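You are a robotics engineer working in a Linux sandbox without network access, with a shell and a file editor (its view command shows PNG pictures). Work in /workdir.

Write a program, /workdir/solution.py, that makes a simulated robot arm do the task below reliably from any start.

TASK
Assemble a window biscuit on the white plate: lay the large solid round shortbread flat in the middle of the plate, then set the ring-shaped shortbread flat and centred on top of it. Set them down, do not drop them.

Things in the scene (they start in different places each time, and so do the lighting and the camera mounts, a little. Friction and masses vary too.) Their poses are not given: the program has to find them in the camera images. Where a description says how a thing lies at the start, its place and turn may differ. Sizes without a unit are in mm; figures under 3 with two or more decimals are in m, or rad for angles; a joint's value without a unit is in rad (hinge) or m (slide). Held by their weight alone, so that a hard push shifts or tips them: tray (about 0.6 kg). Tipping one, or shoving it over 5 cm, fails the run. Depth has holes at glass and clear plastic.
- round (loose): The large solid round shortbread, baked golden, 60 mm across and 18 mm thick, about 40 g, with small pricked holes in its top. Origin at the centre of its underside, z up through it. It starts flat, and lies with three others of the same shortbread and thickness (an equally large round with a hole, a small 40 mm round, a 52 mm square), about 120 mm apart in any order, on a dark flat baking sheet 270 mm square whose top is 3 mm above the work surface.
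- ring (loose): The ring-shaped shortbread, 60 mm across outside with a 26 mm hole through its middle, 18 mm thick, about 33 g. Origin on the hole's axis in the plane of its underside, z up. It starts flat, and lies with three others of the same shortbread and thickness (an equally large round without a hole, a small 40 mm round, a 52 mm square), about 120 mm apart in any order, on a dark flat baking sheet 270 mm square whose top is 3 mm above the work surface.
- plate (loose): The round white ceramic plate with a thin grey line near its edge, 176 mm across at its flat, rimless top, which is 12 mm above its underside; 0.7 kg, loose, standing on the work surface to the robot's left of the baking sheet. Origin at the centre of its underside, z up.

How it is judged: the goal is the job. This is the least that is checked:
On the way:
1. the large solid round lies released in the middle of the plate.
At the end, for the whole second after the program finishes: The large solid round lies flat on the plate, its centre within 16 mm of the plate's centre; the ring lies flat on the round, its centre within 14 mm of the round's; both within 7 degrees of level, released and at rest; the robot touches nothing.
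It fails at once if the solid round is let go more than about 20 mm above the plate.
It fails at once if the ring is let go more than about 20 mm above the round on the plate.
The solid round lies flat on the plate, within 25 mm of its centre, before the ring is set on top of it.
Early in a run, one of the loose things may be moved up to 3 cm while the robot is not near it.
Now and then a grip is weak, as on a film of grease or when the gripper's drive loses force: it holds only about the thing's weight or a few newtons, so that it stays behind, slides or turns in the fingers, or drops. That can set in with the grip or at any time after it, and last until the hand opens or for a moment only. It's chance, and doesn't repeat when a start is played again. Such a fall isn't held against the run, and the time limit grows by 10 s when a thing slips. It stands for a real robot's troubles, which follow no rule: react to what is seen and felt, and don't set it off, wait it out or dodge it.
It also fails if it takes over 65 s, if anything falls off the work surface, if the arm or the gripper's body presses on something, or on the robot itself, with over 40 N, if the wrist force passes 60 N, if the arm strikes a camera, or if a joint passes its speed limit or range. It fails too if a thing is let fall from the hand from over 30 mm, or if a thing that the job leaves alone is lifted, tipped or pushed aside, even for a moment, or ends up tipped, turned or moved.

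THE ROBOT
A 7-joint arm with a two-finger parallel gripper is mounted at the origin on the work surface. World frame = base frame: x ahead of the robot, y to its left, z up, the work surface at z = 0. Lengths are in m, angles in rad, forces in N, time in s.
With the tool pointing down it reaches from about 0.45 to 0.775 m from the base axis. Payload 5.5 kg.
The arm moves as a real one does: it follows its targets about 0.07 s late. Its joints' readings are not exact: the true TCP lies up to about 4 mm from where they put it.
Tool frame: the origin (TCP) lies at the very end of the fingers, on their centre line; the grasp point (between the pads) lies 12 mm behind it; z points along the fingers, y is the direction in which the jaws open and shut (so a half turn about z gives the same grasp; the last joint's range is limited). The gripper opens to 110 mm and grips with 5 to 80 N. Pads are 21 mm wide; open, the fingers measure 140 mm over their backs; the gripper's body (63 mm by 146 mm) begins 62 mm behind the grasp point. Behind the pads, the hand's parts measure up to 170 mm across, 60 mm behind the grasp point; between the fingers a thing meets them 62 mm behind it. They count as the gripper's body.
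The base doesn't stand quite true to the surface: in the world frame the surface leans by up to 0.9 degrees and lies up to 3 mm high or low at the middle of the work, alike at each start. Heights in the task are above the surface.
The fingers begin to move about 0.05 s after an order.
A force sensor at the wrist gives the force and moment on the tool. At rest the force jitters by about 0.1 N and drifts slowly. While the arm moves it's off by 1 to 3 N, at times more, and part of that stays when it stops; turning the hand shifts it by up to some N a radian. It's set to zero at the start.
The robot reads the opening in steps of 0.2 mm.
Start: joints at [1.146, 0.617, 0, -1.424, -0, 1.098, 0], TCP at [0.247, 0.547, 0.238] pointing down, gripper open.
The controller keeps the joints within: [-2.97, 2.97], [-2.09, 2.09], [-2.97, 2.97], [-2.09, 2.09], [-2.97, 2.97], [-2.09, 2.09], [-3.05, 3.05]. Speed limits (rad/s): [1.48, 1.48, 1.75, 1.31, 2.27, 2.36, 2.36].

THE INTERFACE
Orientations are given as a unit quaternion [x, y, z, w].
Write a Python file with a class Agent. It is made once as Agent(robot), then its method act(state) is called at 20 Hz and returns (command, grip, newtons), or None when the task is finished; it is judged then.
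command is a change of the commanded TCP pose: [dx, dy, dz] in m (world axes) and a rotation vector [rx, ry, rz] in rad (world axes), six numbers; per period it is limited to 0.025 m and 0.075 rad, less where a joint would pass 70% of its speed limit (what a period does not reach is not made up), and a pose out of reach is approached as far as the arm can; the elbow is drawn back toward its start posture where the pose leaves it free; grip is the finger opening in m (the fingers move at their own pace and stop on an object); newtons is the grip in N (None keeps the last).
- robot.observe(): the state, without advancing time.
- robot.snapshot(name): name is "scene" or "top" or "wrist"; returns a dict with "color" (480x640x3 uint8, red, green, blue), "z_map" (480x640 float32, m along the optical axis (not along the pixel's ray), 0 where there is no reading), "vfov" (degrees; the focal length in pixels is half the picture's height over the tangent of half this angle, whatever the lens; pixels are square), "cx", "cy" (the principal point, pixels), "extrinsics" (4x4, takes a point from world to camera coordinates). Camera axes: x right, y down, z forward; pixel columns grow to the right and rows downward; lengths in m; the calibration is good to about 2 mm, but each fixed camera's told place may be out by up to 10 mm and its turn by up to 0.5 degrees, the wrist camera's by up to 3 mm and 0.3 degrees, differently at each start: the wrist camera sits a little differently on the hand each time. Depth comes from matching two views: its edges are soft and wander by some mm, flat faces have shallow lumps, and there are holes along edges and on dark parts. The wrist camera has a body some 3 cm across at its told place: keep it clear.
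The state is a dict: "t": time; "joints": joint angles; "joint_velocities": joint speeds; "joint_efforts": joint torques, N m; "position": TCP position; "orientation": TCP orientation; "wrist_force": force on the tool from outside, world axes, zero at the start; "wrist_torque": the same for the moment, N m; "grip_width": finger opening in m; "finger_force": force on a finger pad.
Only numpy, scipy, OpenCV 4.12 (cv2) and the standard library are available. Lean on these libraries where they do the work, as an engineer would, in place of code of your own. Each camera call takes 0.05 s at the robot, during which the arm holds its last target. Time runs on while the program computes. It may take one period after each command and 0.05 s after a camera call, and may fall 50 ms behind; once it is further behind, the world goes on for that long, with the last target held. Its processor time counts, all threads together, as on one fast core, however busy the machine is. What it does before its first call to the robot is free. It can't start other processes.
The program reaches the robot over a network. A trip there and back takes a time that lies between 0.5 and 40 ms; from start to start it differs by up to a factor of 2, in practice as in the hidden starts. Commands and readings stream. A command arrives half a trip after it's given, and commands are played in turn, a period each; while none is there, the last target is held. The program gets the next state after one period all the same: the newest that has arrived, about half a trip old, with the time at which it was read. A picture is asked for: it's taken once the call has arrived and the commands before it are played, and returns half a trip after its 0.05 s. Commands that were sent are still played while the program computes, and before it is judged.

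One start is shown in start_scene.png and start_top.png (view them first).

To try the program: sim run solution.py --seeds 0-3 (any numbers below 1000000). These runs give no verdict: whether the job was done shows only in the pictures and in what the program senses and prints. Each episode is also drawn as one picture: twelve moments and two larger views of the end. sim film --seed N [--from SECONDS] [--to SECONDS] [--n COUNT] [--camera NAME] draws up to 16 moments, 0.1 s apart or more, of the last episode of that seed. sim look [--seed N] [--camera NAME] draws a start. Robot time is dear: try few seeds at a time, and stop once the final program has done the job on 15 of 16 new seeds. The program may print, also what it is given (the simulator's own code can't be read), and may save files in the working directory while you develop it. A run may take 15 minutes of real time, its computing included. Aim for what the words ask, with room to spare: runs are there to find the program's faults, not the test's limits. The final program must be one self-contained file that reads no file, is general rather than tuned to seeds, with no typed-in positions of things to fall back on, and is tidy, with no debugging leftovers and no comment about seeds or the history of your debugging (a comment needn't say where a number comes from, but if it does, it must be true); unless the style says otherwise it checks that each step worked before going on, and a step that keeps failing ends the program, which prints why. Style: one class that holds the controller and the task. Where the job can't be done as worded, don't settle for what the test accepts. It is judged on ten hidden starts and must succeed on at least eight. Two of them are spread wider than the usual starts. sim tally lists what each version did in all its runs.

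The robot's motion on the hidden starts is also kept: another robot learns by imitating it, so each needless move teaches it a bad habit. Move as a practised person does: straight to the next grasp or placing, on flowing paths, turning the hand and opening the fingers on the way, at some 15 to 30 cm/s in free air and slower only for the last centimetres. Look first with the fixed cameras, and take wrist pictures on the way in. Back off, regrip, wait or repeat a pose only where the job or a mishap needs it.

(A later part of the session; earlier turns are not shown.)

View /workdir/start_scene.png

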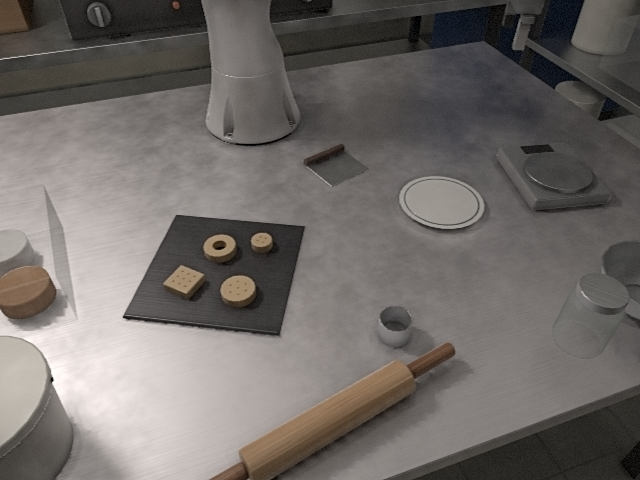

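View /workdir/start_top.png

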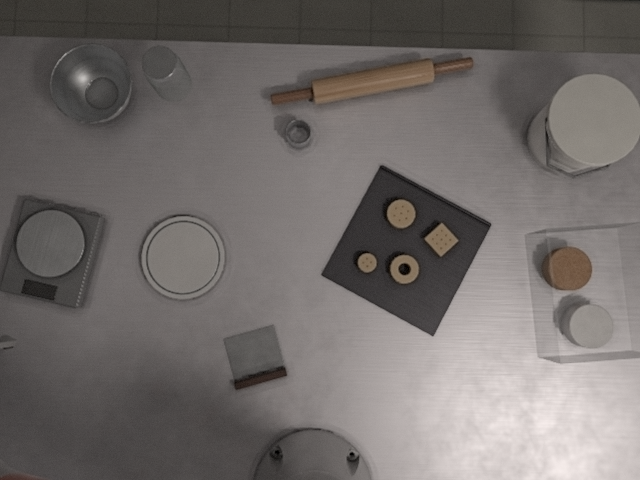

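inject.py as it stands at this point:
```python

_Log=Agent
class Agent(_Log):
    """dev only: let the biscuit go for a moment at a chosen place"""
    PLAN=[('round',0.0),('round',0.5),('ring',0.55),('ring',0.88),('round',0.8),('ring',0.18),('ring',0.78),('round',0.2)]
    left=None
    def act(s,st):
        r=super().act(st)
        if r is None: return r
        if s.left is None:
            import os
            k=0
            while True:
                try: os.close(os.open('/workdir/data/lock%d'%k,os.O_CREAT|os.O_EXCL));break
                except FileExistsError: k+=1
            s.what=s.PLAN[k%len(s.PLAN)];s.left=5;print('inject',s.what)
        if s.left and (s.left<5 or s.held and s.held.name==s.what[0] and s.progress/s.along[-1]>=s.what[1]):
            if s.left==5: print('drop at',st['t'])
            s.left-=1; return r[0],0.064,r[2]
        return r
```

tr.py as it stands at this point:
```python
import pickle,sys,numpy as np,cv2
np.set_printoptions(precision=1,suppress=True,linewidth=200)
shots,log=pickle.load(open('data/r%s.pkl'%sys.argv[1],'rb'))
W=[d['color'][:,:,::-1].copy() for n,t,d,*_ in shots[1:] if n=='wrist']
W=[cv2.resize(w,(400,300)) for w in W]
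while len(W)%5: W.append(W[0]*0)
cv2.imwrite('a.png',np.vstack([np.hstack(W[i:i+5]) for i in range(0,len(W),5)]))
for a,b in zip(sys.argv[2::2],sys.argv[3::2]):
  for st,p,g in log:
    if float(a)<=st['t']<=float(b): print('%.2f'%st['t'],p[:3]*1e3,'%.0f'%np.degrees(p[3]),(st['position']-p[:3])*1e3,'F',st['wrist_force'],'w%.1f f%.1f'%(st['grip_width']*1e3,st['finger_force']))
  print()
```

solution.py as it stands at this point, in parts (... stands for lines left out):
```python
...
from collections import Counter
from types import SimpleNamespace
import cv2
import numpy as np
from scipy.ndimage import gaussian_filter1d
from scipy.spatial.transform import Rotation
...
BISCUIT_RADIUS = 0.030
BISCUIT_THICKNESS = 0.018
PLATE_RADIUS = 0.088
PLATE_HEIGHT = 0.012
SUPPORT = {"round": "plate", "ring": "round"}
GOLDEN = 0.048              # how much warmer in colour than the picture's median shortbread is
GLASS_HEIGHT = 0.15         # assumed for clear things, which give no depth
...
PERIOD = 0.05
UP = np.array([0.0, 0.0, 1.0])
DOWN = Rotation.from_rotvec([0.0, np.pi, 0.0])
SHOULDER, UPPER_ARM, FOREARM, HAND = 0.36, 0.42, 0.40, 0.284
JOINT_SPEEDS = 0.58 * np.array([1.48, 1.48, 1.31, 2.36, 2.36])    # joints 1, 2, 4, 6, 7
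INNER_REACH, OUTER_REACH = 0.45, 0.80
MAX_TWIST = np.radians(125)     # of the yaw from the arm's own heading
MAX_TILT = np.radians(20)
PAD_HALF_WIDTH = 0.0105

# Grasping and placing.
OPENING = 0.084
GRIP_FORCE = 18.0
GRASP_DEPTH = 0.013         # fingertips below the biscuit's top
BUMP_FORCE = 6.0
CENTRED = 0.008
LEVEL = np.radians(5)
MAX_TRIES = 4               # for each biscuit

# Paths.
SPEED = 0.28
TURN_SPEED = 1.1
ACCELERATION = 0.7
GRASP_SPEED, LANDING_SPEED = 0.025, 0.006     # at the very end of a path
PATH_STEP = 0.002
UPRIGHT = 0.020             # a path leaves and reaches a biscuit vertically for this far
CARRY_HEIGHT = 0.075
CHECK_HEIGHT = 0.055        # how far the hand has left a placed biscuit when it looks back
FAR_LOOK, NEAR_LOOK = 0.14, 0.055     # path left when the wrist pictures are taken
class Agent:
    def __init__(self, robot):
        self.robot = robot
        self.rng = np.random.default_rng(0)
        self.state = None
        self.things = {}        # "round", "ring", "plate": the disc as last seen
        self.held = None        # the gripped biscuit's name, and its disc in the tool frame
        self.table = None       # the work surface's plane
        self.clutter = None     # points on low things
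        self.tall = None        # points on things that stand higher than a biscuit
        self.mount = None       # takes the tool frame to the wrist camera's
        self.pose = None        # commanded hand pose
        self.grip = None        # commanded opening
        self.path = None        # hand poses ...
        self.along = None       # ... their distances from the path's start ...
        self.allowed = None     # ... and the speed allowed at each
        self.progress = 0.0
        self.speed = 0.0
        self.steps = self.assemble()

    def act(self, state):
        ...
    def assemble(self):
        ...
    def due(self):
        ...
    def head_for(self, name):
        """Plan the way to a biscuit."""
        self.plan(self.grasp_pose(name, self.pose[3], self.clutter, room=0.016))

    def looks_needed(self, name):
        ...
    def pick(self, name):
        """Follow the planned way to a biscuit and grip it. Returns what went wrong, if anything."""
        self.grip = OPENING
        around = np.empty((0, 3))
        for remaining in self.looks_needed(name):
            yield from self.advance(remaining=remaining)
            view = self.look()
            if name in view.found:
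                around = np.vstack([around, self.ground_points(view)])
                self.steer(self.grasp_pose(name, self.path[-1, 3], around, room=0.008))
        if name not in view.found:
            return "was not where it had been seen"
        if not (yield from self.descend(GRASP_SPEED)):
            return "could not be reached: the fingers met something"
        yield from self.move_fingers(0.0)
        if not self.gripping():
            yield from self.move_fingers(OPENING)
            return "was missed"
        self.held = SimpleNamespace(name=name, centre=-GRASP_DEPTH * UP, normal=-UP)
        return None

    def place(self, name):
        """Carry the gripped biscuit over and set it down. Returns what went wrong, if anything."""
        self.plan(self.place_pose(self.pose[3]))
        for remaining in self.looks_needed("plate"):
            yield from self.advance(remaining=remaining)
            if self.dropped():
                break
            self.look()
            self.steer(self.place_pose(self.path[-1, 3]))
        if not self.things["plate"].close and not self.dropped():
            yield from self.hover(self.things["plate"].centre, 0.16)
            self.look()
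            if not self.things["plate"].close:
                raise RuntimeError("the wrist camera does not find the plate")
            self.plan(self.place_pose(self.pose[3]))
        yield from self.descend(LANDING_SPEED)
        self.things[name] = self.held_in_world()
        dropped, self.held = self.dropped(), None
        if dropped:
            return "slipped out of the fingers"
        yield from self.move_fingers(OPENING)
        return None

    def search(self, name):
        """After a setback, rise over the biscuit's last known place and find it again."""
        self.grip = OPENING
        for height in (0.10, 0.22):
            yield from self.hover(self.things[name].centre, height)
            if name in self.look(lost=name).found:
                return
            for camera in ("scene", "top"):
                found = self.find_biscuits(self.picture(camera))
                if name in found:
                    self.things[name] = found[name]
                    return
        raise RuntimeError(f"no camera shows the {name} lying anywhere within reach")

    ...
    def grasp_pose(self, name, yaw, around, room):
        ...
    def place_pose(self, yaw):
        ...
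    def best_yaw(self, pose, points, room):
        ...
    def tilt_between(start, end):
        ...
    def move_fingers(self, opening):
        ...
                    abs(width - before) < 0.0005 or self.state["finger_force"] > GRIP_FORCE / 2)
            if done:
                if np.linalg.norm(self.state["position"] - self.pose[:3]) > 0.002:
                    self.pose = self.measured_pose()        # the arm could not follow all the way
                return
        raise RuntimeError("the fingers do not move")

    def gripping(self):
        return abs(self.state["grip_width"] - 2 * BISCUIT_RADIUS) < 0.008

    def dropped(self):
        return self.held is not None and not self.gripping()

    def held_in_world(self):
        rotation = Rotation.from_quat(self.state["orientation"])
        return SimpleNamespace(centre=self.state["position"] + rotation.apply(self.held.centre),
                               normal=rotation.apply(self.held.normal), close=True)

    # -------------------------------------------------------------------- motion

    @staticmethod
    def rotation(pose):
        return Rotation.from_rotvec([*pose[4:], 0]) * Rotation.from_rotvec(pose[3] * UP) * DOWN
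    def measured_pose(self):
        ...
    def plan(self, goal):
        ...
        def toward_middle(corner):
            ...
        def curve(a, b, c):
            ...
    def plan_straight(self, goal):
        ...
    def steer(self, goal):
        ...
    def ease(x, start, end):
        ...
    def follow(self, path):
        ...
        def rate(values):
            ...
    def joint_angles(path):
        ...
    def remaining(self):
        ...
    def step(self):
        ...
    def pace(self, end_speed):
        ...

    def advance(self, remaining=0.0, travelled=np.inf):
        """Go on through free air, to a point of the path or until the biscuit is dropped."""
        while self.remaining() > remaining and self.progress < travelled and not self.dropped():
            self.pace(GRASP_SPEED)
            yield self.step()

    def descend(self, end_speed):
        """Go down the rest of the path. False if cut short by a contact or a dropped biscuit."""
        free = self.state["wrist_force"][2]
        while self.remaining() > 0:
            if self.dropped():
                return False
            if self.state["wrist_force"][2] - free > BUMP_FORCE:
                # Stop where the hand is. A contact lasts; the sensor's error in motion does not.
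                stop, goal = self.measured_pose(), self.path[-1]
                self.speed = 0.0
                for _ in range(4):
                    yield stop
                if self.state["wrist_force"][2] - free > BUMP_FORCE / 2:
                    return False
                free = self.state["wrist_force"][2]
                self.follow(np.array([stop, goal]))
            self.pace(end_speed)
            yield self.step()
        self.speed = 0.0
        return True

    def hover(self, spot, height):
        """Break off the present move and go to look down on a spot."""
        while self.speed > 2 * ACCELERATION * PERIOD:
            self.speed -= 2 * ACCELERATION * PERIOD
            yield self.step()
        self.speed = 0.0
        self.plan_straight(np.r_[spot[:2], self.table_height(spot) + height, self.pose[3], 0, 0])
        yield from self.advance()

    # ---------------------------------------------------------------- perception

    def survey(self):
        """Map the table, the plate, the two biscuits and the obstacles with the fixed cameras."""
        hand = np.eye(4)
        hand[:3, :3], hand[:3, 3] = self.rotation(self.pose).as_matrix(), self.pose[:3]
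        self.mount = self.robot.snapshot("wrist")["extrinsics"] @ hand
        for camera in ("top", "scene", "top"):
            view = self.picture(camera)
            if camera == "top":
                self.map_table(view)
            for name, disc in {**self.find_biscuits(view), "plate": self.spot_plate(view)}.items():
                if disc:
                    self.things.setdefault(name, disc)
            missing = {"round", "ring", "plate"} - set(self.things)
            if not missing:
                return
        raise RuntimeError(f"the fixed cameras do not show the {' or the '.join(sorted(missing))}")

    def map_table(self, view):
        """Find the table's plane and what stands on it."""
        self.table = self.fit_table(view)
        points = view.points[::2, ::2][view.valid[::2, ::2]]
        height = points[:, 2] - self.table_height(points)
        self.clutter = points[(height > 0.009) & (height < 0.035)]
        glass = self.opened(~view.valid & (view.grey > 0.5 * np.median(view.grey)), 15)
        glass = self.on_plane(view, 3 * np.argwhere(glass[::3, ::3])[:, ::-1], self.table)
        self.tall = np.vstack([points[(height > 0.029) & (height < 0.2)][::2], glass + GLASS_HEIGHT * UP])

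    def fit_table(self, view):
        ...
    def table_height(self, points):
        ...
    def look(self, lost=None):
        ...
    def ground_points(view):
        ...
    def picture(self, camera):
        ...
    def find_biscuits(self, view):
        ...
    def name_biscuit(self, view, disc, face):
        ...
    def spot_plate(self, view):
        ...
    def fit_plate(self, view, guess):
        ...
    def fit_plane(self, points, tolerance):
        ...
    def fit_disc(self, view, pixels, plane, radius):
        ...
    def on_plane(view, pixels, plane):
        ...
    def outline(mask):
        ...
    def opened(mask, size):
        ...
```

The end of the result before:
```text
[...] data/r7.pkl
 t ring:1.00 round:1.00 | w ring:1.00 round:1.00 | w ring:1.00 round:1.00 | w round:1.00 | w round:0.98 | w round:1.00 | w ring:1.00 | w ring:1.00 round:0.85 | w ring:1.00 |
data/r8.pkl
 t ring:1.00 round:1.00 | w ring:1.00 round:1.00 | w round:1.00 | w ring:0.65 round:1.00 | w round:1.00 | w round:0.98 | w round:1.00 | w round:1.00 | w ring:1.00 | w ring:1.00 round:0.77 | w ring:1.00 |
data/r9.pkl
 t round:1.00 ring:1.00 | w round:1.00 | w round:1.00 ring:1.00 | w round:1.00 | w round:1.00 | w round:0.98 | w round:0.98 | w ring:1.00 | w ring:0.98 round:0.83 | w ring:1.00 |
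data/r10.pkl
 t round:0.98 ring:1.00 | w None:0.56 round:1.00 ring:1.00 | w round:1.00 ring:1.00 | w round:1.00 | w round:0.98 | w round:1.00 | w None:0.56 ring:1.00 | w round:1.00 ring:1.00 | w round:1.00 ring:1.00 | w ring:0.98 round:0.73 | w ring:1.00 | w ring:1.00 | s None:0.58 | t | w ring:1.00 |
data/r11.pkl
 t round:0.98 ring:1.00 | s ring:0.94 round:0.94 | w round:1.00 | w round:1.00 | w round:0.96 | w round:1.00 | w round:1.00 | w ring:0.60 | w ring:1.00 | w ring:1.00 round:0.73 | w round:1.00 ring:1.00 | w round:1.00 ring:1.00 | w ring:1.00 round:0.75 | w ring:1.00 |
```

```bash
cd /workdir; rm data/lock*; sed -i "s/PLAN=.*/PLAN=[('round',0.68),('ring',0.90),('ring',0.13),('ring',0.925)]/; s/s.progress\/s.along\[-1\]>=s.what\[1\]/s.frac()>=s.what[1]/" inject.py
cat >> inject.py <<'E'
    total=None
    def frac(s):
        s.total=s.total or s.along[-1]
        return 1-s.remaining()/s.total
E
cat solution.py devtail.py inject.py > devi.py; sim run devi.py --seeds 11-14 | cut -c1-230
```

```text
seed 11: ran (16.26 s, 0.14 s of it while the program computed)
  peaks (forces smoothed over 0.04 s; joint_speed as a share of its limit): {'wrist_N': 26.87, 'joint_speed': 0.44}
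  printed:
    inject ('ring', 0.925)
    3.13 yaw66 ms26 {'ring': '[469.5 -41.8  20.6] n1 a1.00', 'round': '[ 557.  -158.5   23. ] n2 a1.00'} plate [404.7 291.6   9.9] n1 a0.83 held None
    3.52 yaw66 ms29 {'ring': '[470.  -41.1  20.3] n1 a1.00', 'round': '[ 556.9 -157.2   22.6] n1 a1.00'} plate [404.7 291.6   9.9] n1 a0.83 held None
    5.95 yaw66 ms19 {} plate [408.7 318.4  10.6] n1 a0.46 held [  0.2  -0.7 -13. ] n1 a0.00
    6.43 yaw66 ms20 {} plate [407.3 315.9  10.5] n1 a0.75 held [ -0.3  -0.7 -13. ] n1 a0.00
    7.82 yaw36 ms19 {'round': '[407.3 314.6  28.1] n1 a1.00'} plate [407.4 316.9  10.6] n1 a0.92 held None
    9.09 yaw36 ms25 {'ring': '[466.3 -39.6  20.8] n1 a1.00'} plate [407.4 316.9  10.6] n1 a0.92 held None
    11.43 yaw36 ms25 {'round': '[406.3 315.4  28.1] n1 a0.77'} plate [405.5 316.2  10.5] n1 a0.75 held [ -2.1  -0.9 -13. ] n1 a0.00
    drop at 11.6083
    14.86 yaw36 ms20 {'ring': '[405.4 315.3  46.2] n1 a1.00'} plate [405.9 317.5  10.7] n1 a0.92 held None
    The window biscuit is assembled.
    saved 14
seed 12: stopped at 11.30 s: the force at the wrist passed 60 N (11.3 s, 0.17 s of it while the program computed)
  peaks (forces smoothed over 0.04 s; joint_speed as a share of its limit): {'wrist_N': 61.16, 'joint_speed': 0.55}
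  printed:
    inject ('ring', 0.9)
    2.88 yaw66 ms19 {'round': '[662.8 -31.   25.1] n1 a0.88'} plate [684.9 211.4  11.3] n1 a0.83 held None
    3.26 yaw66 ms20 {'round': '[663.1 -31.3  25.3] n1 a1.00'} plate [684.9 211.4  11.3] n1 a0.83 held None
    4.99 yaw54 ms21 {} plate [674.2 217.9  17. ] n1 a0.56 held [ -0.4   0.4 -13.2] n1 a0.00
    5.38 yaw54 ms19 {} plate [672.7 215.9  16.6] n1 a0.75 held [ -0.7   0.5 -13.2] n1 a0.00
    6.80 yaw54 ms21 {'round': '[672.  215.3  33.9] n1 a1.00'} plate [672.8 216.4  16.5] n1 a0.92 held None
    7.88 yaw54 ms42 {} plate [672.8 216.4  16.5] n1 a0.92 held None
    8.27 yaw54 ms31 {'ring': '[ 514.7 -149.1   24. ] n1 a1.00'} plate [672.8 216.4  16.5] n1 a0.92 held None
    10.79 yaw54 ms39 {'round': '[672.4 215.6  34. ] n1 a0.81'} plate [672.5 215.9  16.6] n1 a0.75 held [ -0.7   0.5 -13.2] n1 a0.00
    drop at 10.7917
    The ring slipped out of the fingers.
seed 13: ran (16.09 s, 0.47 s of it while the program computed)
  peaks (forces smoothed over 0.04 s; joint_speed as a share of its limit): {'wrist_N': 7.08, 'joint_speed': 0.45}
  printed:
    inject ('ring', 0.13)
    3.06 yaw60 ms23 {'ring': '[684.8 -54.4  25.7] n1 a0.85', 'round': '[584.9 -38.   23.5] n1 a1.00'} plate [538.3 198.2  14.4] n1 a0.46 held None
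    3.42 yaw60 ms23 {'ring': '[684.9 -55.1  25.9] n1 a0.85', 'round': '[585.2 -38.8  23.7] n1 a1.00'} plate [538.3 198.2  14.4] n1 a0.46 held None
    5.30 yaw60 ms19 {} plate [536.2 196.6  14.1] n1 a0.73 held [ -0.6  -1.5 -13.3] n1 a0.00
    6.67 yaw42 ms25 {'round': '[536.  195.5  31.6] n1 a0.98'} plate [536.3 197.2  14.1] n1 a0.90 held None
    7.68 yaw42 ms23 {'ring': '[686.3 -55.6  25.3] n1 a1.00'} plate [536.3 197.2  14.1] n1 a0.90 held None
    drop at 8.7583
    The ring slipped out of the fingers.
    9.96 yaw42 ms20 {'ring': '[684.7 -37.1  25.4] n1 a0.98'} plate [537.2 197.9  14.1] n1 a0.46 held None
    11.12 yaw-18 ms20 {'ring': '[682.8 -39.5  25. ] n1 a1.00'} plate [537.2 197.9  14.1] n1 a0.46 held None
    13.14 yaw-18 ms23 {} plate [533.2 196.5  13.8] n1 a0.67 held [ -1.1  -1.5 -13.4] n1 a0.00
    14.72 yaw-18 ms23 {'ring': '[533.  194.7  49.5] n1 a1.00'} plate [533.8 196.7  13.9] n1 a0.92 held None
    The window biscuit is assembled.
    saved 13
seed 14: ran (15.7 s, 0.28 s of it while the program computed)
  peaks (forces smoothed over 0.04 s; joint_speed as a share of its limit): {'wrist_N': 7.15, 'joint_speed': 0.58}
  printed:
    inject ('round', 0.68)
    3.32 yaw66 ms30 {'ring': '[610.3 -10.9  23.5] n1 a1.00', 'round': '[ 699.6 -141.8   24.5] n1 a0.81'} plate [486.   96.1  12.9] n1 a0.38 held None
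    3.74 yaw66 ms25 {'ring': '[611.9 -12.3  23.9] n1 a0.90', 'round': '[ 699.8 -142.2   25. ] n1 a1.00'} plate [486.   96.1  12.9] n1 a0.38 held None
    drop at 5.6167
    5.97 yaw66 ms25 {} plate [485.1  94.7  12.8] n1 a0.85 held [ -0.  -0. -13.] n0 a0.00
    The round slipped out of the fingers.
    6.79 yaw66 ms32 {'round': '[539.1  39.8  30.9] n1 a0.83'} plate [484.9  94.7  12.8] n1 a0.83 held None
    7.67 yaw108 ms24 {'round': '[540.5  39.6  31.3] n1 a1.00'} plate [486.4  96.   13.2] n1 a0.62 held None
    9.10 yaw108 ms22 {} plate [486.6  94.7  12.9] n1 a0.71 held [ -0.3  -0.6 -13.3] n1 a0.00
    10.47 yaw108 ms23 {'round': '[486.9  94.2  30.5] n1 a1.00'} plate [486.3  95.4  13. ] n1 a0.92 held None
    11.06 yaw108 ms44 {'ring': '[609.8 -10.4  23.4] n1 a1.00'} plate [486.3  96.7  13.2] n1 a0.44 held None
    12.78 yaw108 ms24 {'round': '[486.9  94.6  30.3] n1 a0.75'} plate [486.7  94.8  12.9] n1 a0.75 held [ -0.4  -0.6 -13.3] n1 a0.00
    14.32 yaw108 ms22 {'ring': '[486.9  94.5  48.5] n1 a1.00'} plate [486.   95.4  12.8] n1 a0.90 held None
    The window biscuit is assembled.
    saved 12
seed 11 drawn, picture: /workdir/pics/film_20_11.png
seed 12 drawn, picture: /workdir/pics/film_20_12.png
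seed 13 drawn, picture: /workdir/pics/film_20_13.png
seed 14 drawn, picture: /workdir/pics/film_20_14.png
4 run
```

```bash
cd /workdir; sim film --seed 12 --from 10.6 --to 11.3 --n 8 --camera wrist; sim film --seed 11 --from 11.4 --to 14.6 --n 16 --camera wrist; python3 tr.py 14 11.3 14.4
```

```text
picture: /workdir/pics/part_0_12.png
picture: /workdir/pics/part_1_11.png
11.32 [412.6 283.4  76.7] 36 [  6.5 -38.2   5.1] F [0.7 0.1 0.3] w59.5 f18.0
11.38 [410.8 293.7  73.7] 36 [  6.  -34.8   6.9] F [-0.3  0.   0.8] w59.5 f18.0
11.43 [408.8 302.1  70.1] 36 [  5.8 -29.9   8.6] F [-1.3  0.5 -0. ] w59.5 f18.0
11.56 [406.6 308.4  66.1] 36 [  4.  -14.7   7.7] F [-1.3  2.5 -0.9] w59.5 f18.0
11.61 [405.  312.8  61.3] 36 [  5.2 -16.4  11.3] F [ 1.9 -4.9  1.6] w59.5 f18.0
11.66 [404.2 314.8  55.1] 36 [  4.5 -12.4  14.4] F [ 0.3 -0.2  0.6] w59.5 f18.0
11.71 [404.1 315.   49.4] 36 [ 2.6 -6.4 16.1] F [0.4 1.1 0.5] w60.6 f0.0
11.76 [404.1 315.   45.2] 36 [ 1.  -2.2 15.3] F [0.4 1.9 1.4] w62.9 f0.0
11.81 [404.1 315.   42. ] 36 [ 0.2 -0.3 12.7] F [-0.   1.4  0.6] w63.6 f0.0
11.86 [404.1 315.   39.6] 36 [-0.1  0.1  9.7] F [-0.8  0.9 -0.6] w63.8 f0.0
11.91 [404.  315.1  45.2] 36 [0. 0. 0.] F [-5.9  4.1 29.4] w64.0 f15.4
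11.96 [404.  315.1  45.2] 36 [ 0.1  0.1 -3.1] F [ 0.1  0.4 -0.1] w62.5 f0.0
12.01 [404.  315.1  45.2] 36 [-0.2 -0.2 -3.4] F [-0.6 -0.8 -4.7] w59.5 f18.0
12.06 [404.  315.1  45.2] 36 [-0.1 -0.1 -1.1] F [-0.2  0.3  2.1] w59.5 f18.0
12.11 [404.  315.1  43.4] 36 [0.  0.  1.6] F [0.1 0.1 0.8] w59.5 f18.0
12.16 [404.1 315.1  40.7] 36 [0.  0.1 4.5] F [-0.  -0.2  0.3] w59.5 f18.0
12.21 [404.1 315.   38.6] 36 [0.  0.1 6.1] F [-0.  -0.1  0.9] w59.5 f18.0
12.26 [404.1 315.   37.1] 36 [0.1 0.1 5.9] F [ 0.  -0.2  0.8] w59.5 f18.0
12.31 [404.1 315.1  40.7] 36 [0. 0. 0.] F [-1.2  0.3 16.2] w59.5 f18.0
12.36 [404.1 315.1  40.7] 36 [ 0.2  0.1 -1.8] F [ 1.7 -2.2 14.6] w59.5 f18.0
12.41 [404.1 315.1  40.7] 36 [ 0.2 -0.1 -2. ] F [-0.3 -0.3 -3. ] w59.5 f18.0
12.46 [404.1 315.1  40.7] 36 [-0.  -0.1 -0.6] F [-0.1  0.5  1.1] w59.5 f18.0
12.51 [404.1 315.1  38.9] 36 [0.  0.1 1.7] F [-0.4  0.   0.1] w59.5 f18.0
12.56 [404.1 315.1  37.3] 36 [0.  0.1 3.4] F [-0.3  0.1 -0.2] w59.5 f18.0
12.61 [404.1 315.   36.1] 36 [0.1 0.1 4.1] F [-0.1 -0.1  0.8] w59.5 f18.0
12.66 [404.1 315.   35.2] 36 [0.1 0.1 3.6] F [-0.5  0.1 -0.6] w59.5 f18.0
12.71 [404.3 315.1  37.5] 36 [0. 0. 0.] F [-3.1 -3.6 26.9] w59.5 f18.0
12.76 [404.3 315.1  37.5] 36 [ 0.1  0.1 -1. ] F [-3.  -2.  31.5] w59.5 f18.0
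12.81 [404.3 315.1  37.5] 36 [ 0.1  0.1 -1.1] F [ 0.2  0.  -1.7] w59.5 f18.0
12.86 [404.3 315.1  37.5] 36 [ 0.   0.  -0.3] F [-0.2  0.1  0.7] w59.5 f18.0
12.91 [404.2 315.1  36.2] 36 [0.1 0.1 1.2] F [-0.3  0.2  0.1] w59.5 f18.0
12.96 [404.2 315.   35.3] 36 [0.1 0.1 2.2] F [-0.2  0.2 -0.1] w59.5 f18.0
13.01 [404.2 315.   34.6] 36 [0.2 0.2 2.6] F [-0.2  0.3  0.7] w59.5 f18.0
13.06 [404.3 315.1  36.2] 36 [0. 0. 0.] F [-2.4 -1.7 22.5] w59.5 f18.0
13.11 [404.3 315.1  36.2] 36 [ 0.1  0.1 -0.6] F [-4.2 -1.7 27.3] w59.5 f18.0
13.16 [404.3 315.1  36.2] 36 [ 0.1  0.1 -0.6] F [0.2 0.4 2.8] w59.5 f18.0
13.21 [404.3 315.1  36.2] 36 [ 0.   0.  -0.2] F [-0.3  0.   0.4] w59.5 f18.0
13.26 [404.2 315.1  35.3] 36 [0.1 0.1 0.9] F [-0.2  0.  -0. ] w59.5 f18.0
13.31 [404.2 315.   34.5] 36 [0.1 0.1 1.7] F [-0.2 -0.  -0.1] w59.5 f18.0
13.36 [404.1 315.   34. ] 36 [0.2 0.1 1.9] F [-0.1  0.2  0.4] w59.5 f18.0
13.41 [404.3 315.1  35.4] 36 [0. 0. 0.] F [-4.5 -3.  30.4] w59.5 f18.0
13.46 [404.3 315.1  35.4] 36 [ 0.1  0.1 -0.4] F [-3.3 -1.4 26.6] w59.5 f18.0
13.51 [404.3 315.1  35.4] 36 [ 0.1  0.1 -0.4] F [-1.3 -0.8  9.5] w59.5 f18.0
13.56 [404.3 315.1  35.4] 36 [ 0.1  0.1 -0.1] F [-0.2 -0.   0.2] w59.5 f18.0
13.61 [404.2 315.1  34.6] 36 [0.1 0.1 0.8] F [-0.4 -0.1 -0.1] w59.5 f18.0
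13.66 [404.2 315.   34.1] 36 [0.1 0.1 1.3] F [-0.2 -0.2 -0.2] w59.5 f18.0
13.71 [404.1 315.   33.7] 36 [0.2 0.2 1.5] F [-0.3 -0.3  1.2] w59.5 f18.0
13.76 [404.3 315.1  34.8] 36 [0. 0. 0.] F [-4.5 -3.5 27.5] w59.5 f18.0
13.81 [404.3 315.1  34.8] 36 [ 0.1  0.  -0.3] F [-3.8 -3.  22.7] w59.5 f18.0
13.86 [404.3 315.1  34.8] 36 [ 0.1  0.  -0.3] F [-1.4 -1.1  9.8] w59.5 f18.0
13.91 [404.3 315.1  34.8] 36 [ 0.1  0.  -0. ] F [-0.1 -0.1 -0.2] w59.5 f18.0
13.96 [404.2 315.1  34.2] 36 [0.1 0.1 0.6] F [-0.1  0.1 -0.4] w59.5 f18.0
14.01 [404.1 315.   33.8] 36 [0.2 0.2 1.1] F [-0.2  0.  -0.3] w59.5 f18.0
14.06 [404.1 315.   33.6] 36 [0.2 0.2 1.1] F [-0.3  0.1  5.5] w59.5 f18.0
14.11 [404.1 315.   33.6] 36 [0.2 0.2 0.8] F [-3.8 -1.6 24.2] w59.5 f18.0
14.16 [404.1 315.   33.6] 36 [0.2 0.2 0.6] F [-3.8 -2.4 28.1] w59.5 f18.0
14.21 [404.1 315.   33.6] 36 [0.3 0.2 0.5] F [ 0.5  0.5 -0.9] w61.0 f0.0
14.26 [404.1 315.   35.4] 36 [ 0.1  0.1 -1.6] F [-0.1 -0.   0.2] w73.2 f0.0
14.31 [404.1 315.   38.9] 36 [ 0.   0.  -5.2] F [-0.2  0.2  0.1] w80.2 f0.0
14.36 [404.1 315.   44.1] 36 [ -0.1  -0.  -10. ] F [-0.4  0.3 -0.9] w82.6 f0.0
```

View /workdir/pics/part_0_12.png

View /workdir/pics/film_20_12.png

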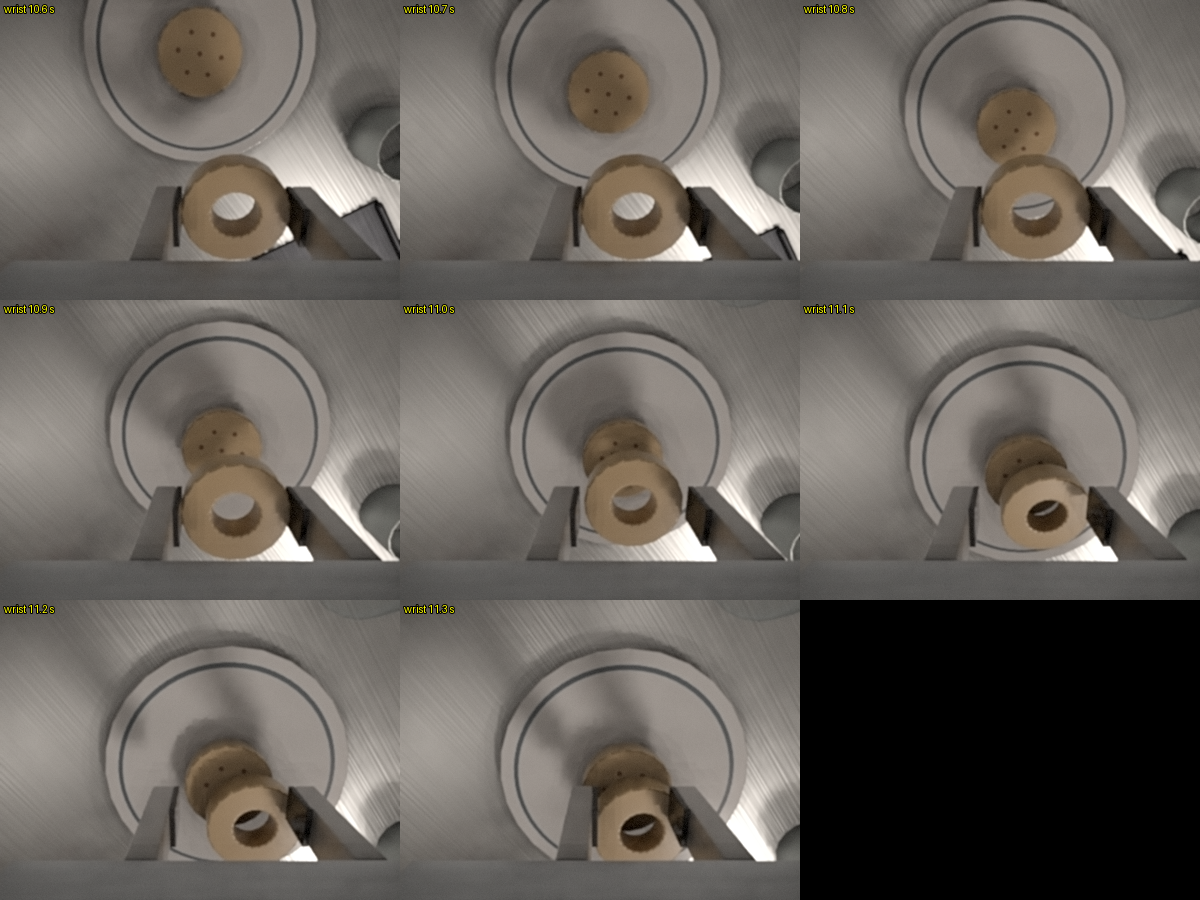

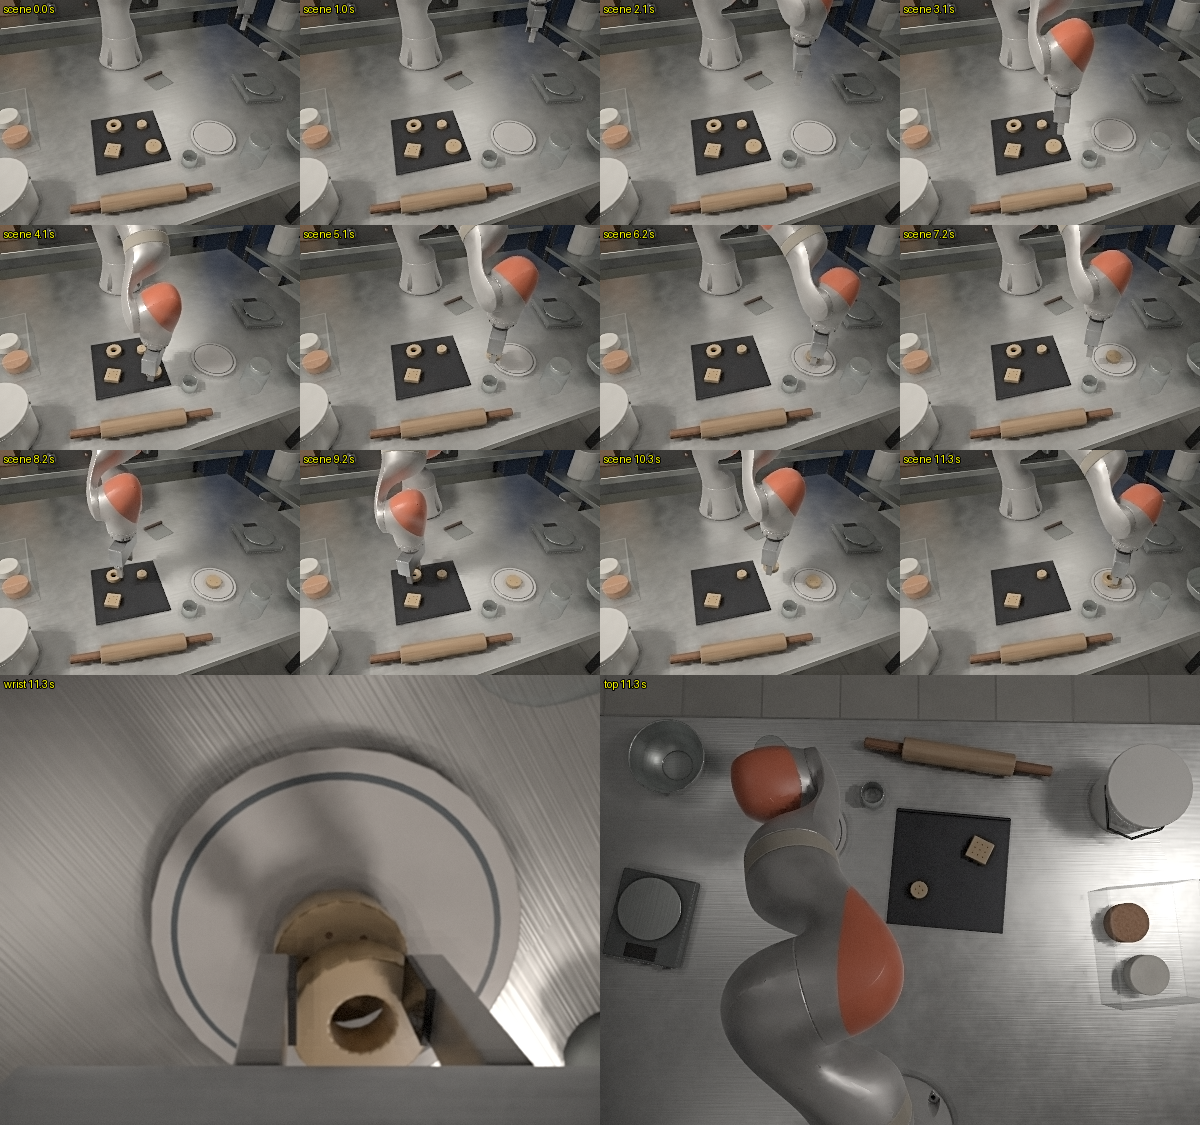

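```bash
cd /workdir; python3 - <<'E'
s=open('solution.py').read()
def rep(a,b):
    global s
    assert s.count(a)==1,a
    s=s.replace(a,b)
def between(a,b,new):
    global s
    i=s.index(a);j=s.index(b,i);s=s[:i]+new+s[j:]
between("    def descend(","    # ---------------------------------------------------------------- perception",'''    def descend(self, end_speed):
        """Go down the rest of the path. False if the fingers met something or lost the biscuit."""
        free = self.state["wrist_force"][2]
        while self.remaining() > 0:
            if self.dropped():
                self.speed = 0.0
                yield self.measured_pose()      # it may now lie under a finger
                return False
            if self.state["wrist_force"][2] - free > BUMP_FORCE:
                stop, goal = self.measured_pose(), self.path[-1].copy()
                peak, lowest = yield from self.halt(stop)
                if peak - free > CONTACT_FORCE:
                    if not self.held:
                        return False
                    # The biscuit hung low in the fingers: it stands where the hand was stopped.
                    goal[2] = max(goal[2], min(lowest + 0.0005, stop[2]))
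                free = self.state["wrist_force"][2]
                self.follow(np.array([stop, goal]))
            self.pace(end_speed)
            yield self.step()
        self.speed = 0.0
        return True

    def halt(self, pose):
        """Stop at a pose. Returns the greatest upward force and the least height meanwhile."""
        self.speed = 0.0
        peak, lowest = -np.inf, np.inf
        for _ in range(4):
            peak, lowest = max(peak, self.state["wrist_force"][2]), min(lowest, self.state["position"][2])
            yield pose
        return peak, lowest

    def hover(self, spot, height):
        """Break off the present move, going no lower, and go to look down on a spot."""
        while self.speed > 2 * ACCELERATION * PERIOD:
            self.speed -= 2 * ACCELERATION * PERIOD
            pose = self.step()
            pose[2] = max(pose[2], self.pose[2])
            yield pose
        self.speed = 0.0
        self.plan_straight(np.r_[spot[:2], self.table_height(spot) + height, self.pose[3], 0, 0])
        yield from self.advance()

''')
rep('''            if self.dropped():
                self.speed = 0.0
                yield self.measured_pose()      # it may now lie under a finger
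                return False
''','''            if self.dropped():
                if self.remaining() < NEAR_LOOK:        # it may now lie under a finger
                    self.speed = 0.0
                    yield self.measured_pose()
                return False
''')
rep("BUMP_FORCE = 6.0\n","BUMP_FORCE = 6.0            # stops a descent\nCONTACT_FORCE = 10.0        # more than the sensor errs by in motion\n")
between("    def gripping(","    def held_in_world",'''    def gripping(self):
        return abs(self.state["grip_width"] - 2 * BISCUIT_RADIUS) < 0.008

    def dropped(self):
        """Whether the fingers have lost the biscuit. A grip that is only weak keeps its width."""
        if self.held and not self.held.lost:
            slack = self.state["finger_force"] < 0.05 and abs(self.state["grip_width"] - self.held.width) > 0.003
            self.held.lost = slack or not self.gripping()
        return bool(self.held and self.held.lost)

''')
rep("SimpleNamespace(name=name, centre=-GRASP_DEPTH * UP, normal=-UP)","SimpleNamespace(name=name, centre=-GRASP_DEPTH * UP, normal=-UP,\n                                    width=self.state[\"grip_width\"], lost=False)")
rep("        self.clutter = None     # points on low things\n","        self.around = {}        # for each biscuit, points on its neighbours relative to its centre\n")
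rep("        self.plan(self.grasp_pose(name, self.pose[3], self.clutter, room=0.016))","        around = self.things[name].centre + self.around[name]\n        self.plan(self.grasp_pose(name, self.pose[3], around, room=0.016))")
rep('''            if name in self.look(lost=name).found:
                return
''','''            view = self.look(lost=name)
            for seen, disc in view.found.items():
                self.around[seen] = self.ground_points(view) - disc.centre
            if name in view.found:
                return
''')
rep("                    self.things[name] = found[name]\n","                    self.things[name], self.around[name] = found[name], np.empty((0, 3))\n")
rep("                self.map_table(view)\n","                low = self.map_table(view)\n")
rep('''            if not missing:
                return
        raise RuntimeError(f"the fixed cameras do not show the {' or the '.join(sorted(missing))}")
''','''            if not missing:
                break
        else:
            raise RuntimeError(f"the fixed cameras do not show the {' or the '.join(sorted(missing))}")
        for name in SUPPORT:        # the round is gone by the time the ring is taken
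            low = low[np.linalg.norm(low - self.things[name].centre, axis=1) > BISCUIT_RADIUS + 0.012]
            self.around[name] = low - self.things[name].centre
''')
rep('"""Find the table\'s plane and what stands on it."""','"""Find the table\'s plane and the tall things on it. Returns the points on low things."""')
rep("        self.clutter = points[(height > 0.009) & (height < 0.035)]\n","")
rep("glass + GLASS_HEIGHT * UP])\n","glass + GLASS_HEIGHT * UP])\n        return points[(height > 0.009) & (height < 0.035)]\n")
open('solution.py','w').write(s)
E
rm data/lock*; sed -i "s/PLAN=.*/PLAN=[('ring',0.90),('ring',0.90),('ring',0.925)]/" inject.py
cat solution.py devtail.py inject.py > devi.py; sim run devi.py --seeds 11-13 | cut -c1-230
```

```text
seed 11: ran (17.02 s)
  peaks (forces smoothed over 0.04 s; joint_speed as a share of its limit): {'wrist_N': 14.76, 'joint_speed': 0.43}
  printed:
    inject ('ring', 0.9)
    3.09 yaw60 ms26 {'ring': '[469.6 -41.6  20.5] n1 a1.00', 'round': '[ 556.9 -158.1   23. ] n1 a1.00'} plate [406.3 290.9   9.4] n0 a0.98 held None
    3.48 yaw60 ms29 {'ring': '[470.  -41.2  20.3] n1 a1.00', 'round': '[ 556.7 -157.1   22.6] n1 a1.00'} plate [406.3 290.9   9.4] n0 a0.98 held None
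    6.31 yaw60 ms19 {} plate [408.3 318.2  10.6] n1 a0.46 held [  0.2  -0.9 -13. ] n1 a0.00
    6.79 yaw60 ms23 {} plate [406.8 316.   10.5] n1 a0.75 held [ -0.3  -0.8 -13. ] n1 a0.00
    8.18 yaw60 ms21 {'round': '[406.8 314.7  28.1] n1 a1.00'} plate [407.  316.9  10.6] n1 a0.92 held None
    9.45 yaw60 ms18 {'ring': '[467.  -39.7  21. ] n1 a1.00'} plate [407.  316.9  10.6] n1 a0.92 held None
    11.78 yaw60 ms31 {'round': '[406.7 315.8  28.2] n1 a0.85'} plate [407.2 316.   10.7] n1 a0.75 held [ -1.5  -0.7 -13. ] n1 a0.00
    drop at 11.7833
    The ring slipped out of the fingers.
    12.52 yaw60 ms27 {'ring': '[411.3 298.2  46.4] n1 a1.00'} plate [407.1 317.2  10.8] n1 a0.94 held None
    12.75 yaw60 ms26 {'ring': '[411.5 297.9  46.3] n1 a1.00'} plate [407.1 317.   10.8] n1 a0.96 held None
    14.03 yaw60 ms37 {'round': '[407.  315.   28.2] n1 a0.62'} plate [406.8 315.9  10.8] n1 a0.71 held [ -0.4  -0.8 -13. ] n1 a0.00
    15.62 yaw60 ms24 {'ring': '[406.7 314.6  46.2] n1 a1.00'} plate [407.1 317.   10.8] n1 a0.92 held None
    The window biscuit is assembled.
    saved 17
seed 12: ran (13.34 s)
  peaks (forces smoothed over 0.04 s; joint_speed as a share of its limit): {'wrist_N': 14.54, 'joint_speed': 0.55}
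  printed:
    inject ('ring', 0.925)
    3.00 yaw66 ms22 {'round': '[663.2 -31.4  25.3] n1 a1.00'} plate [682.9 212.9  11.4] n1 a0.73 held None
    3.33 yaw60 ms20 {'round': '[663.2 -31.7  25.3] n1 a1.00'} plate [682.9 212.9  11.4] n1 a0.73 held None
    5.37 yaw60 ms33 {} plate [674.2 217.8  17. ] n1 a0.58 held [ -0.5   0.3 -13.2] n1 a0.00
    5.75 yaw60 ms37 {} plate [672.7 215.9  16.6] n1 a0.75 held [ -0.9   0.4 -13.3] n1 a0.00
    7.17 yaw60 ms25 {'round': '[672.1 215.2  33.9] n1 a1.00'} plate [672.7 216.6  16.5] n1 a0.90 held None
    8.26 yaw60 ms19 {} plate [672.7 216.6  16.5] n1 a0.90 held None
    8.64 yaw60 ms27 {'ring': '[ 514.5 -149.2   24. ] n1 a1.00'} plate [672.7 216.6  16.5] n1 a0.90 held None
    11.17 yaw60 ms37 {'round': '[672.3 215.5  34. ] n1 a0.81'} plate [672.5 215.9  16.6] n1 a0.75 held [ -0.8   0.6 -13.3] n1 a0.00
    drop at 11.3
    The ring slipped out of the fingers.
    11.95 yaw60 ms22 {'ring': '[677.5 211.8  52.2] n1 a1.00'} plate [672.7 216.9  16.5] n1 a0.94 held None
    The window biscuit is assembled.
    saved 15
seed 13: ran (14.59 s)
  peaks (forces smoothed over 0.04 s; joint_speed as a share of its limit): {'wrist_N': 7.84, 'joint_speed': 0.45}
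  printed:
    inject ('ring', 0.9)
    2.58 yaw60 ms23 {'ring': '[684.8 -54.3  25.7] n1 a0.85', 'round': '[584.9 -38.   23.6] n1 a1.00'} plate [538.3 198.3  14.4] n1 a0.46 held None
    2.95 yaw60 ms25 {'ring': '[684.9 -55.   25.9] n1 a0.85', 'round': '[585.2 -38.6  23.7] n1 a1.00'} plate [538.3 198.3  14.4] n1 a0.46 held None
    4.83 yaw60 ms21 {} plate [536.2 196.5  14.1] n1 a0.73 held [ -0.5  -1.4 -13.3] n1 a0.00
    6.19 yaw60 ms20 {'round': '[536.1 195.5  31.6] n1 a1.00'} plate [536.4 197.2  14.1] n1 a0.92 held None
    7.21 yaw60 ms20 {'ring': '[686.4 -55.2  25.5] n1 a1.00'} plate [536.4 197.2  14.1] n1 a0.92 held None
    9.28 yaw60 ms26 {'round': '[536.  195.4  31.6] n1 a0.83'} plate [536.6 196.6  14.1] n1 a0.75 held [ -0.4  -1.4 -13.4] n1 a0.00
    drop at 9.4
    The ring slipped out of the fingers.
    10.15 yaw60 ms21 {'ring': '[544.3 188.2  49.8] n1 a1.00'} plate [536.3 197.4  14. ] n1 a0.94 held None
    10.37 yaw60 ms21 {'ring': '[544.3 188.2  49.7] n1 a1.00'} plate [536.4 197.4  13.9] n1 a0.94 held None
    11.59 yaw60 ms24 {} plate [536.2 196.6  14.1] n1 a0.75 held [ -1.   -1.6 -13.3] n1 a0.00
    13.21 yaw60 ms21 {'ring': '[534.9 194.6  49.7] n1 a1.00'} plate [536.4 197.4  14.1] n1 a0.90 held None
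    The window biscuit is assembled.
    saved 16
seed 11 drawn, picture: /workdir/pics/film_23_11.png
seed 12 drawn, picture: /workdir/pics/film_23_12.png
seed 13 drawn, picture: /workdir/pics/film_23_13.png
3 run
```

```bash
cd /workdir; python3 tr.py 17 3.4 4.9 | cut -c1-110;  cat > pk.py <<'E'
import pickle,sys,numpy as np
for k in sys.argv[1:]:
    shots,log=pickle.load(open('data/r%s.pkl'%k,'rb'))
    print(k,[(round(st['t'],2),round(st['wrist_force'][2],1)) for st,p,g in log if abs(st['wrist_force'][2])>4.5])
E
python3 pk.py 2 3 4 5 6 7 8 9 10 11 12 13 15 16 17 | sed 's/np.float64//g'
```

```text
3.42 [ 554.6 -157.4   59.4] 60 [-8.2  4.4 39.6] F [ 0.6 -0.8  0.8] w84.1 f0.0
3.48 [ 556.2 -157.5   46.3] 60 [-6.8  2.4 39.1] F [ 0.5 -0.2  1.3] w84.1 f0.0
3.61 [ 556.8 -157.2   35.9] 60 [-3.  -0.  23.7] F [-0.3 -0.7 -2.8] w84.1 f0.0
3.66 [ 555.2 -157.5   55.3] 60 [0. 0. 0.] F [-0.6  0.   7.9] w84.1 f0.0
3.71 [ 555.2 -157.5   55.3] 60 [ 1.3 -0.  -9.6] F [ 1.3 -0.3 -0.1] w84.1 f0.0
3.76 [ 555.2 -157.5   55.3] 60 [  0.    0.6 -11.9] F [ -1.1   1.6 -17.1] w84.1 f0.0
3.81 [ 555.2 -157.5   55.3] 60 [-0.2  0.3 -3.8] F [ 0.3 -0.6  6.4] w84.1 f0.0
3.86 [ 555.2 -157.5   53.5] 60 [ 0.2 -0.1  1.3] F [ 0.3 -0.3  2.7] w84.1 f0.0
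3.91 [ 555.4 -157.5   50. ] 60 [-0.  -0.1  5.4] F [-0.3  0.1  0.5] w84.1 f0.0
3.96 [ 555.6 -157.5   44.8] 60 [-0.2 -0.1 10.1] F [-0.   0.3  1.5] w84.1 f0.0
4.01 [ 555.8 -157.4   37.8] 60 [-0.4 -0.2 15.1] F [ 0.2 -0.1  1.1] w84.1 f0.0
4.06 [ 556.2 -157.3   29.5] 60 [-0.6 -0.2 19.8] F [-0.3 -0.4  1.4] w84.1 f0.0
4.11 [ 556.4 -157.3   23.3] 60 [-0.6 -0.2 20.5] F [-0.3 -0.7  1.3] w84.1 f0.0
4.16 [ 556.6 -157.2   18.6] 60 [-0.5 -0.2 18.2] F [ 0.3 -0.8  0.4] w84.1 f0.0
4.21 [ 556.7 -157.2   15.1] 60 [-0.5 -0.1 14.2] F [-0.6 -0.4 -1. ] w84.1 f0.0
4.26 [ 556.8 -157.2   12.5] 60 [-0.5 -0.1 10.6] F [-0.2  0.3 -1.6] w84.1 f0.0
4.31 [ 556.9 -157.2   10.5] 60 [-0.4 -0.   7.9] F [-0.1 -0.3 -1.3] w84.1 f0.0
4.36 [ 557.  -157.2    9.6] 60 [-0.3 -0.   5.3] F [ 0.8 -0.2 -0.9] w84.1 f0.0
4.41 [ 557.  -157.2    9.6] 60 [-0.2  0.   2.7] F [ 0.1 -0.2 -0.1] w84.1 f0.0
4.46 [ 557.  -157.2    9.6] 60 [-0.2  0.   0.9] F [-0.1  0.  -0.2] w84.1 f0.0
4.51 [ 557.  -157.2    9.6] 60 [-0.1  0.   0.1] F [-0.1  0.2 -0.4] w82.4 f0.0
4.56 [ 557.  -157.2    9.6] 60 [-0.1  0.  -0.1] F [0.1 0.  0. ] w69.8 f0.0
4.61 [ 557.  -157.2   11.3] 60 [-0.   0.  -1.8] F [-0.4  0.2  0.2] w59.7 f18.0
4.66 [ 557.  -157.2   14.8] 60 [-0.   0.  -5.3] F [ 0.2 -0.1  0. ] w59.7 f18.0
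4.71 [ 557.  -157.2   20.1] 60 [ -0.1   0.  -10. ] F [ 0.2 -0.1 -1.1] w59.7 f18.0
4.76 [ 557.  -157.2   27.1] 60 [ -0.2   0.1 -15.1] F [-0.2  0.3 -1.9] w59.7 f18.0
4.81 [ 556.8 -156.5   35.8] 60 [ -0.   -0.5 -20.2] F [-0.3  0.3 -1.6] w59.7 f18.0
4.86 [ 555.8 -153.6   43.8] 60 [  1.   -3.5 -22.8] F [-0.1 -0.1 -1.1] w59.7 f18.0

2 [(2.9, (5.2)), (2.95, (6.1))]
3 [(2.93, (4.5)), (3.32, (6.4))]
4 [(3.67, (6.7)), (4.1, (5.4))]
5 [(3.12, (4.6)), (3.49, (5.0))]
6 [(3.35, (7.7)), (3.73, (6.9)), (3.83, (-20.1)), (3.88, (7.0))]
7 [(2.62, (7.1)), (3.01, (6.1))]
8 [(3.29, (6.7)), (5.72, (5.5))]
9 []
10 [(3.98, (7.9)), (14.02, (6.0))]
11 [(3.83, (5.4)), (13.87, (5.1))]
12 [(3.92, (5.4)), (7.85, (5.3))]
13 [(3.55, (4.5)), (11.29, (5.1))]
15 [(3.18, (7.4)), (3.52, (6.4)), (3.57, (-6.3)), (3.62, (-11.6)), (3.67, (7.0)), (11.55, (-7.3))]
16 [(9.65, (-8.9)), (10.54, (5.4))]
17 [(3.27, (6.9)), (3.66, (7.9)), (3.76, (-17.1)), (3.81, (6.4)), (12.12, (-6.6)), (12.93, (4.8))]
```

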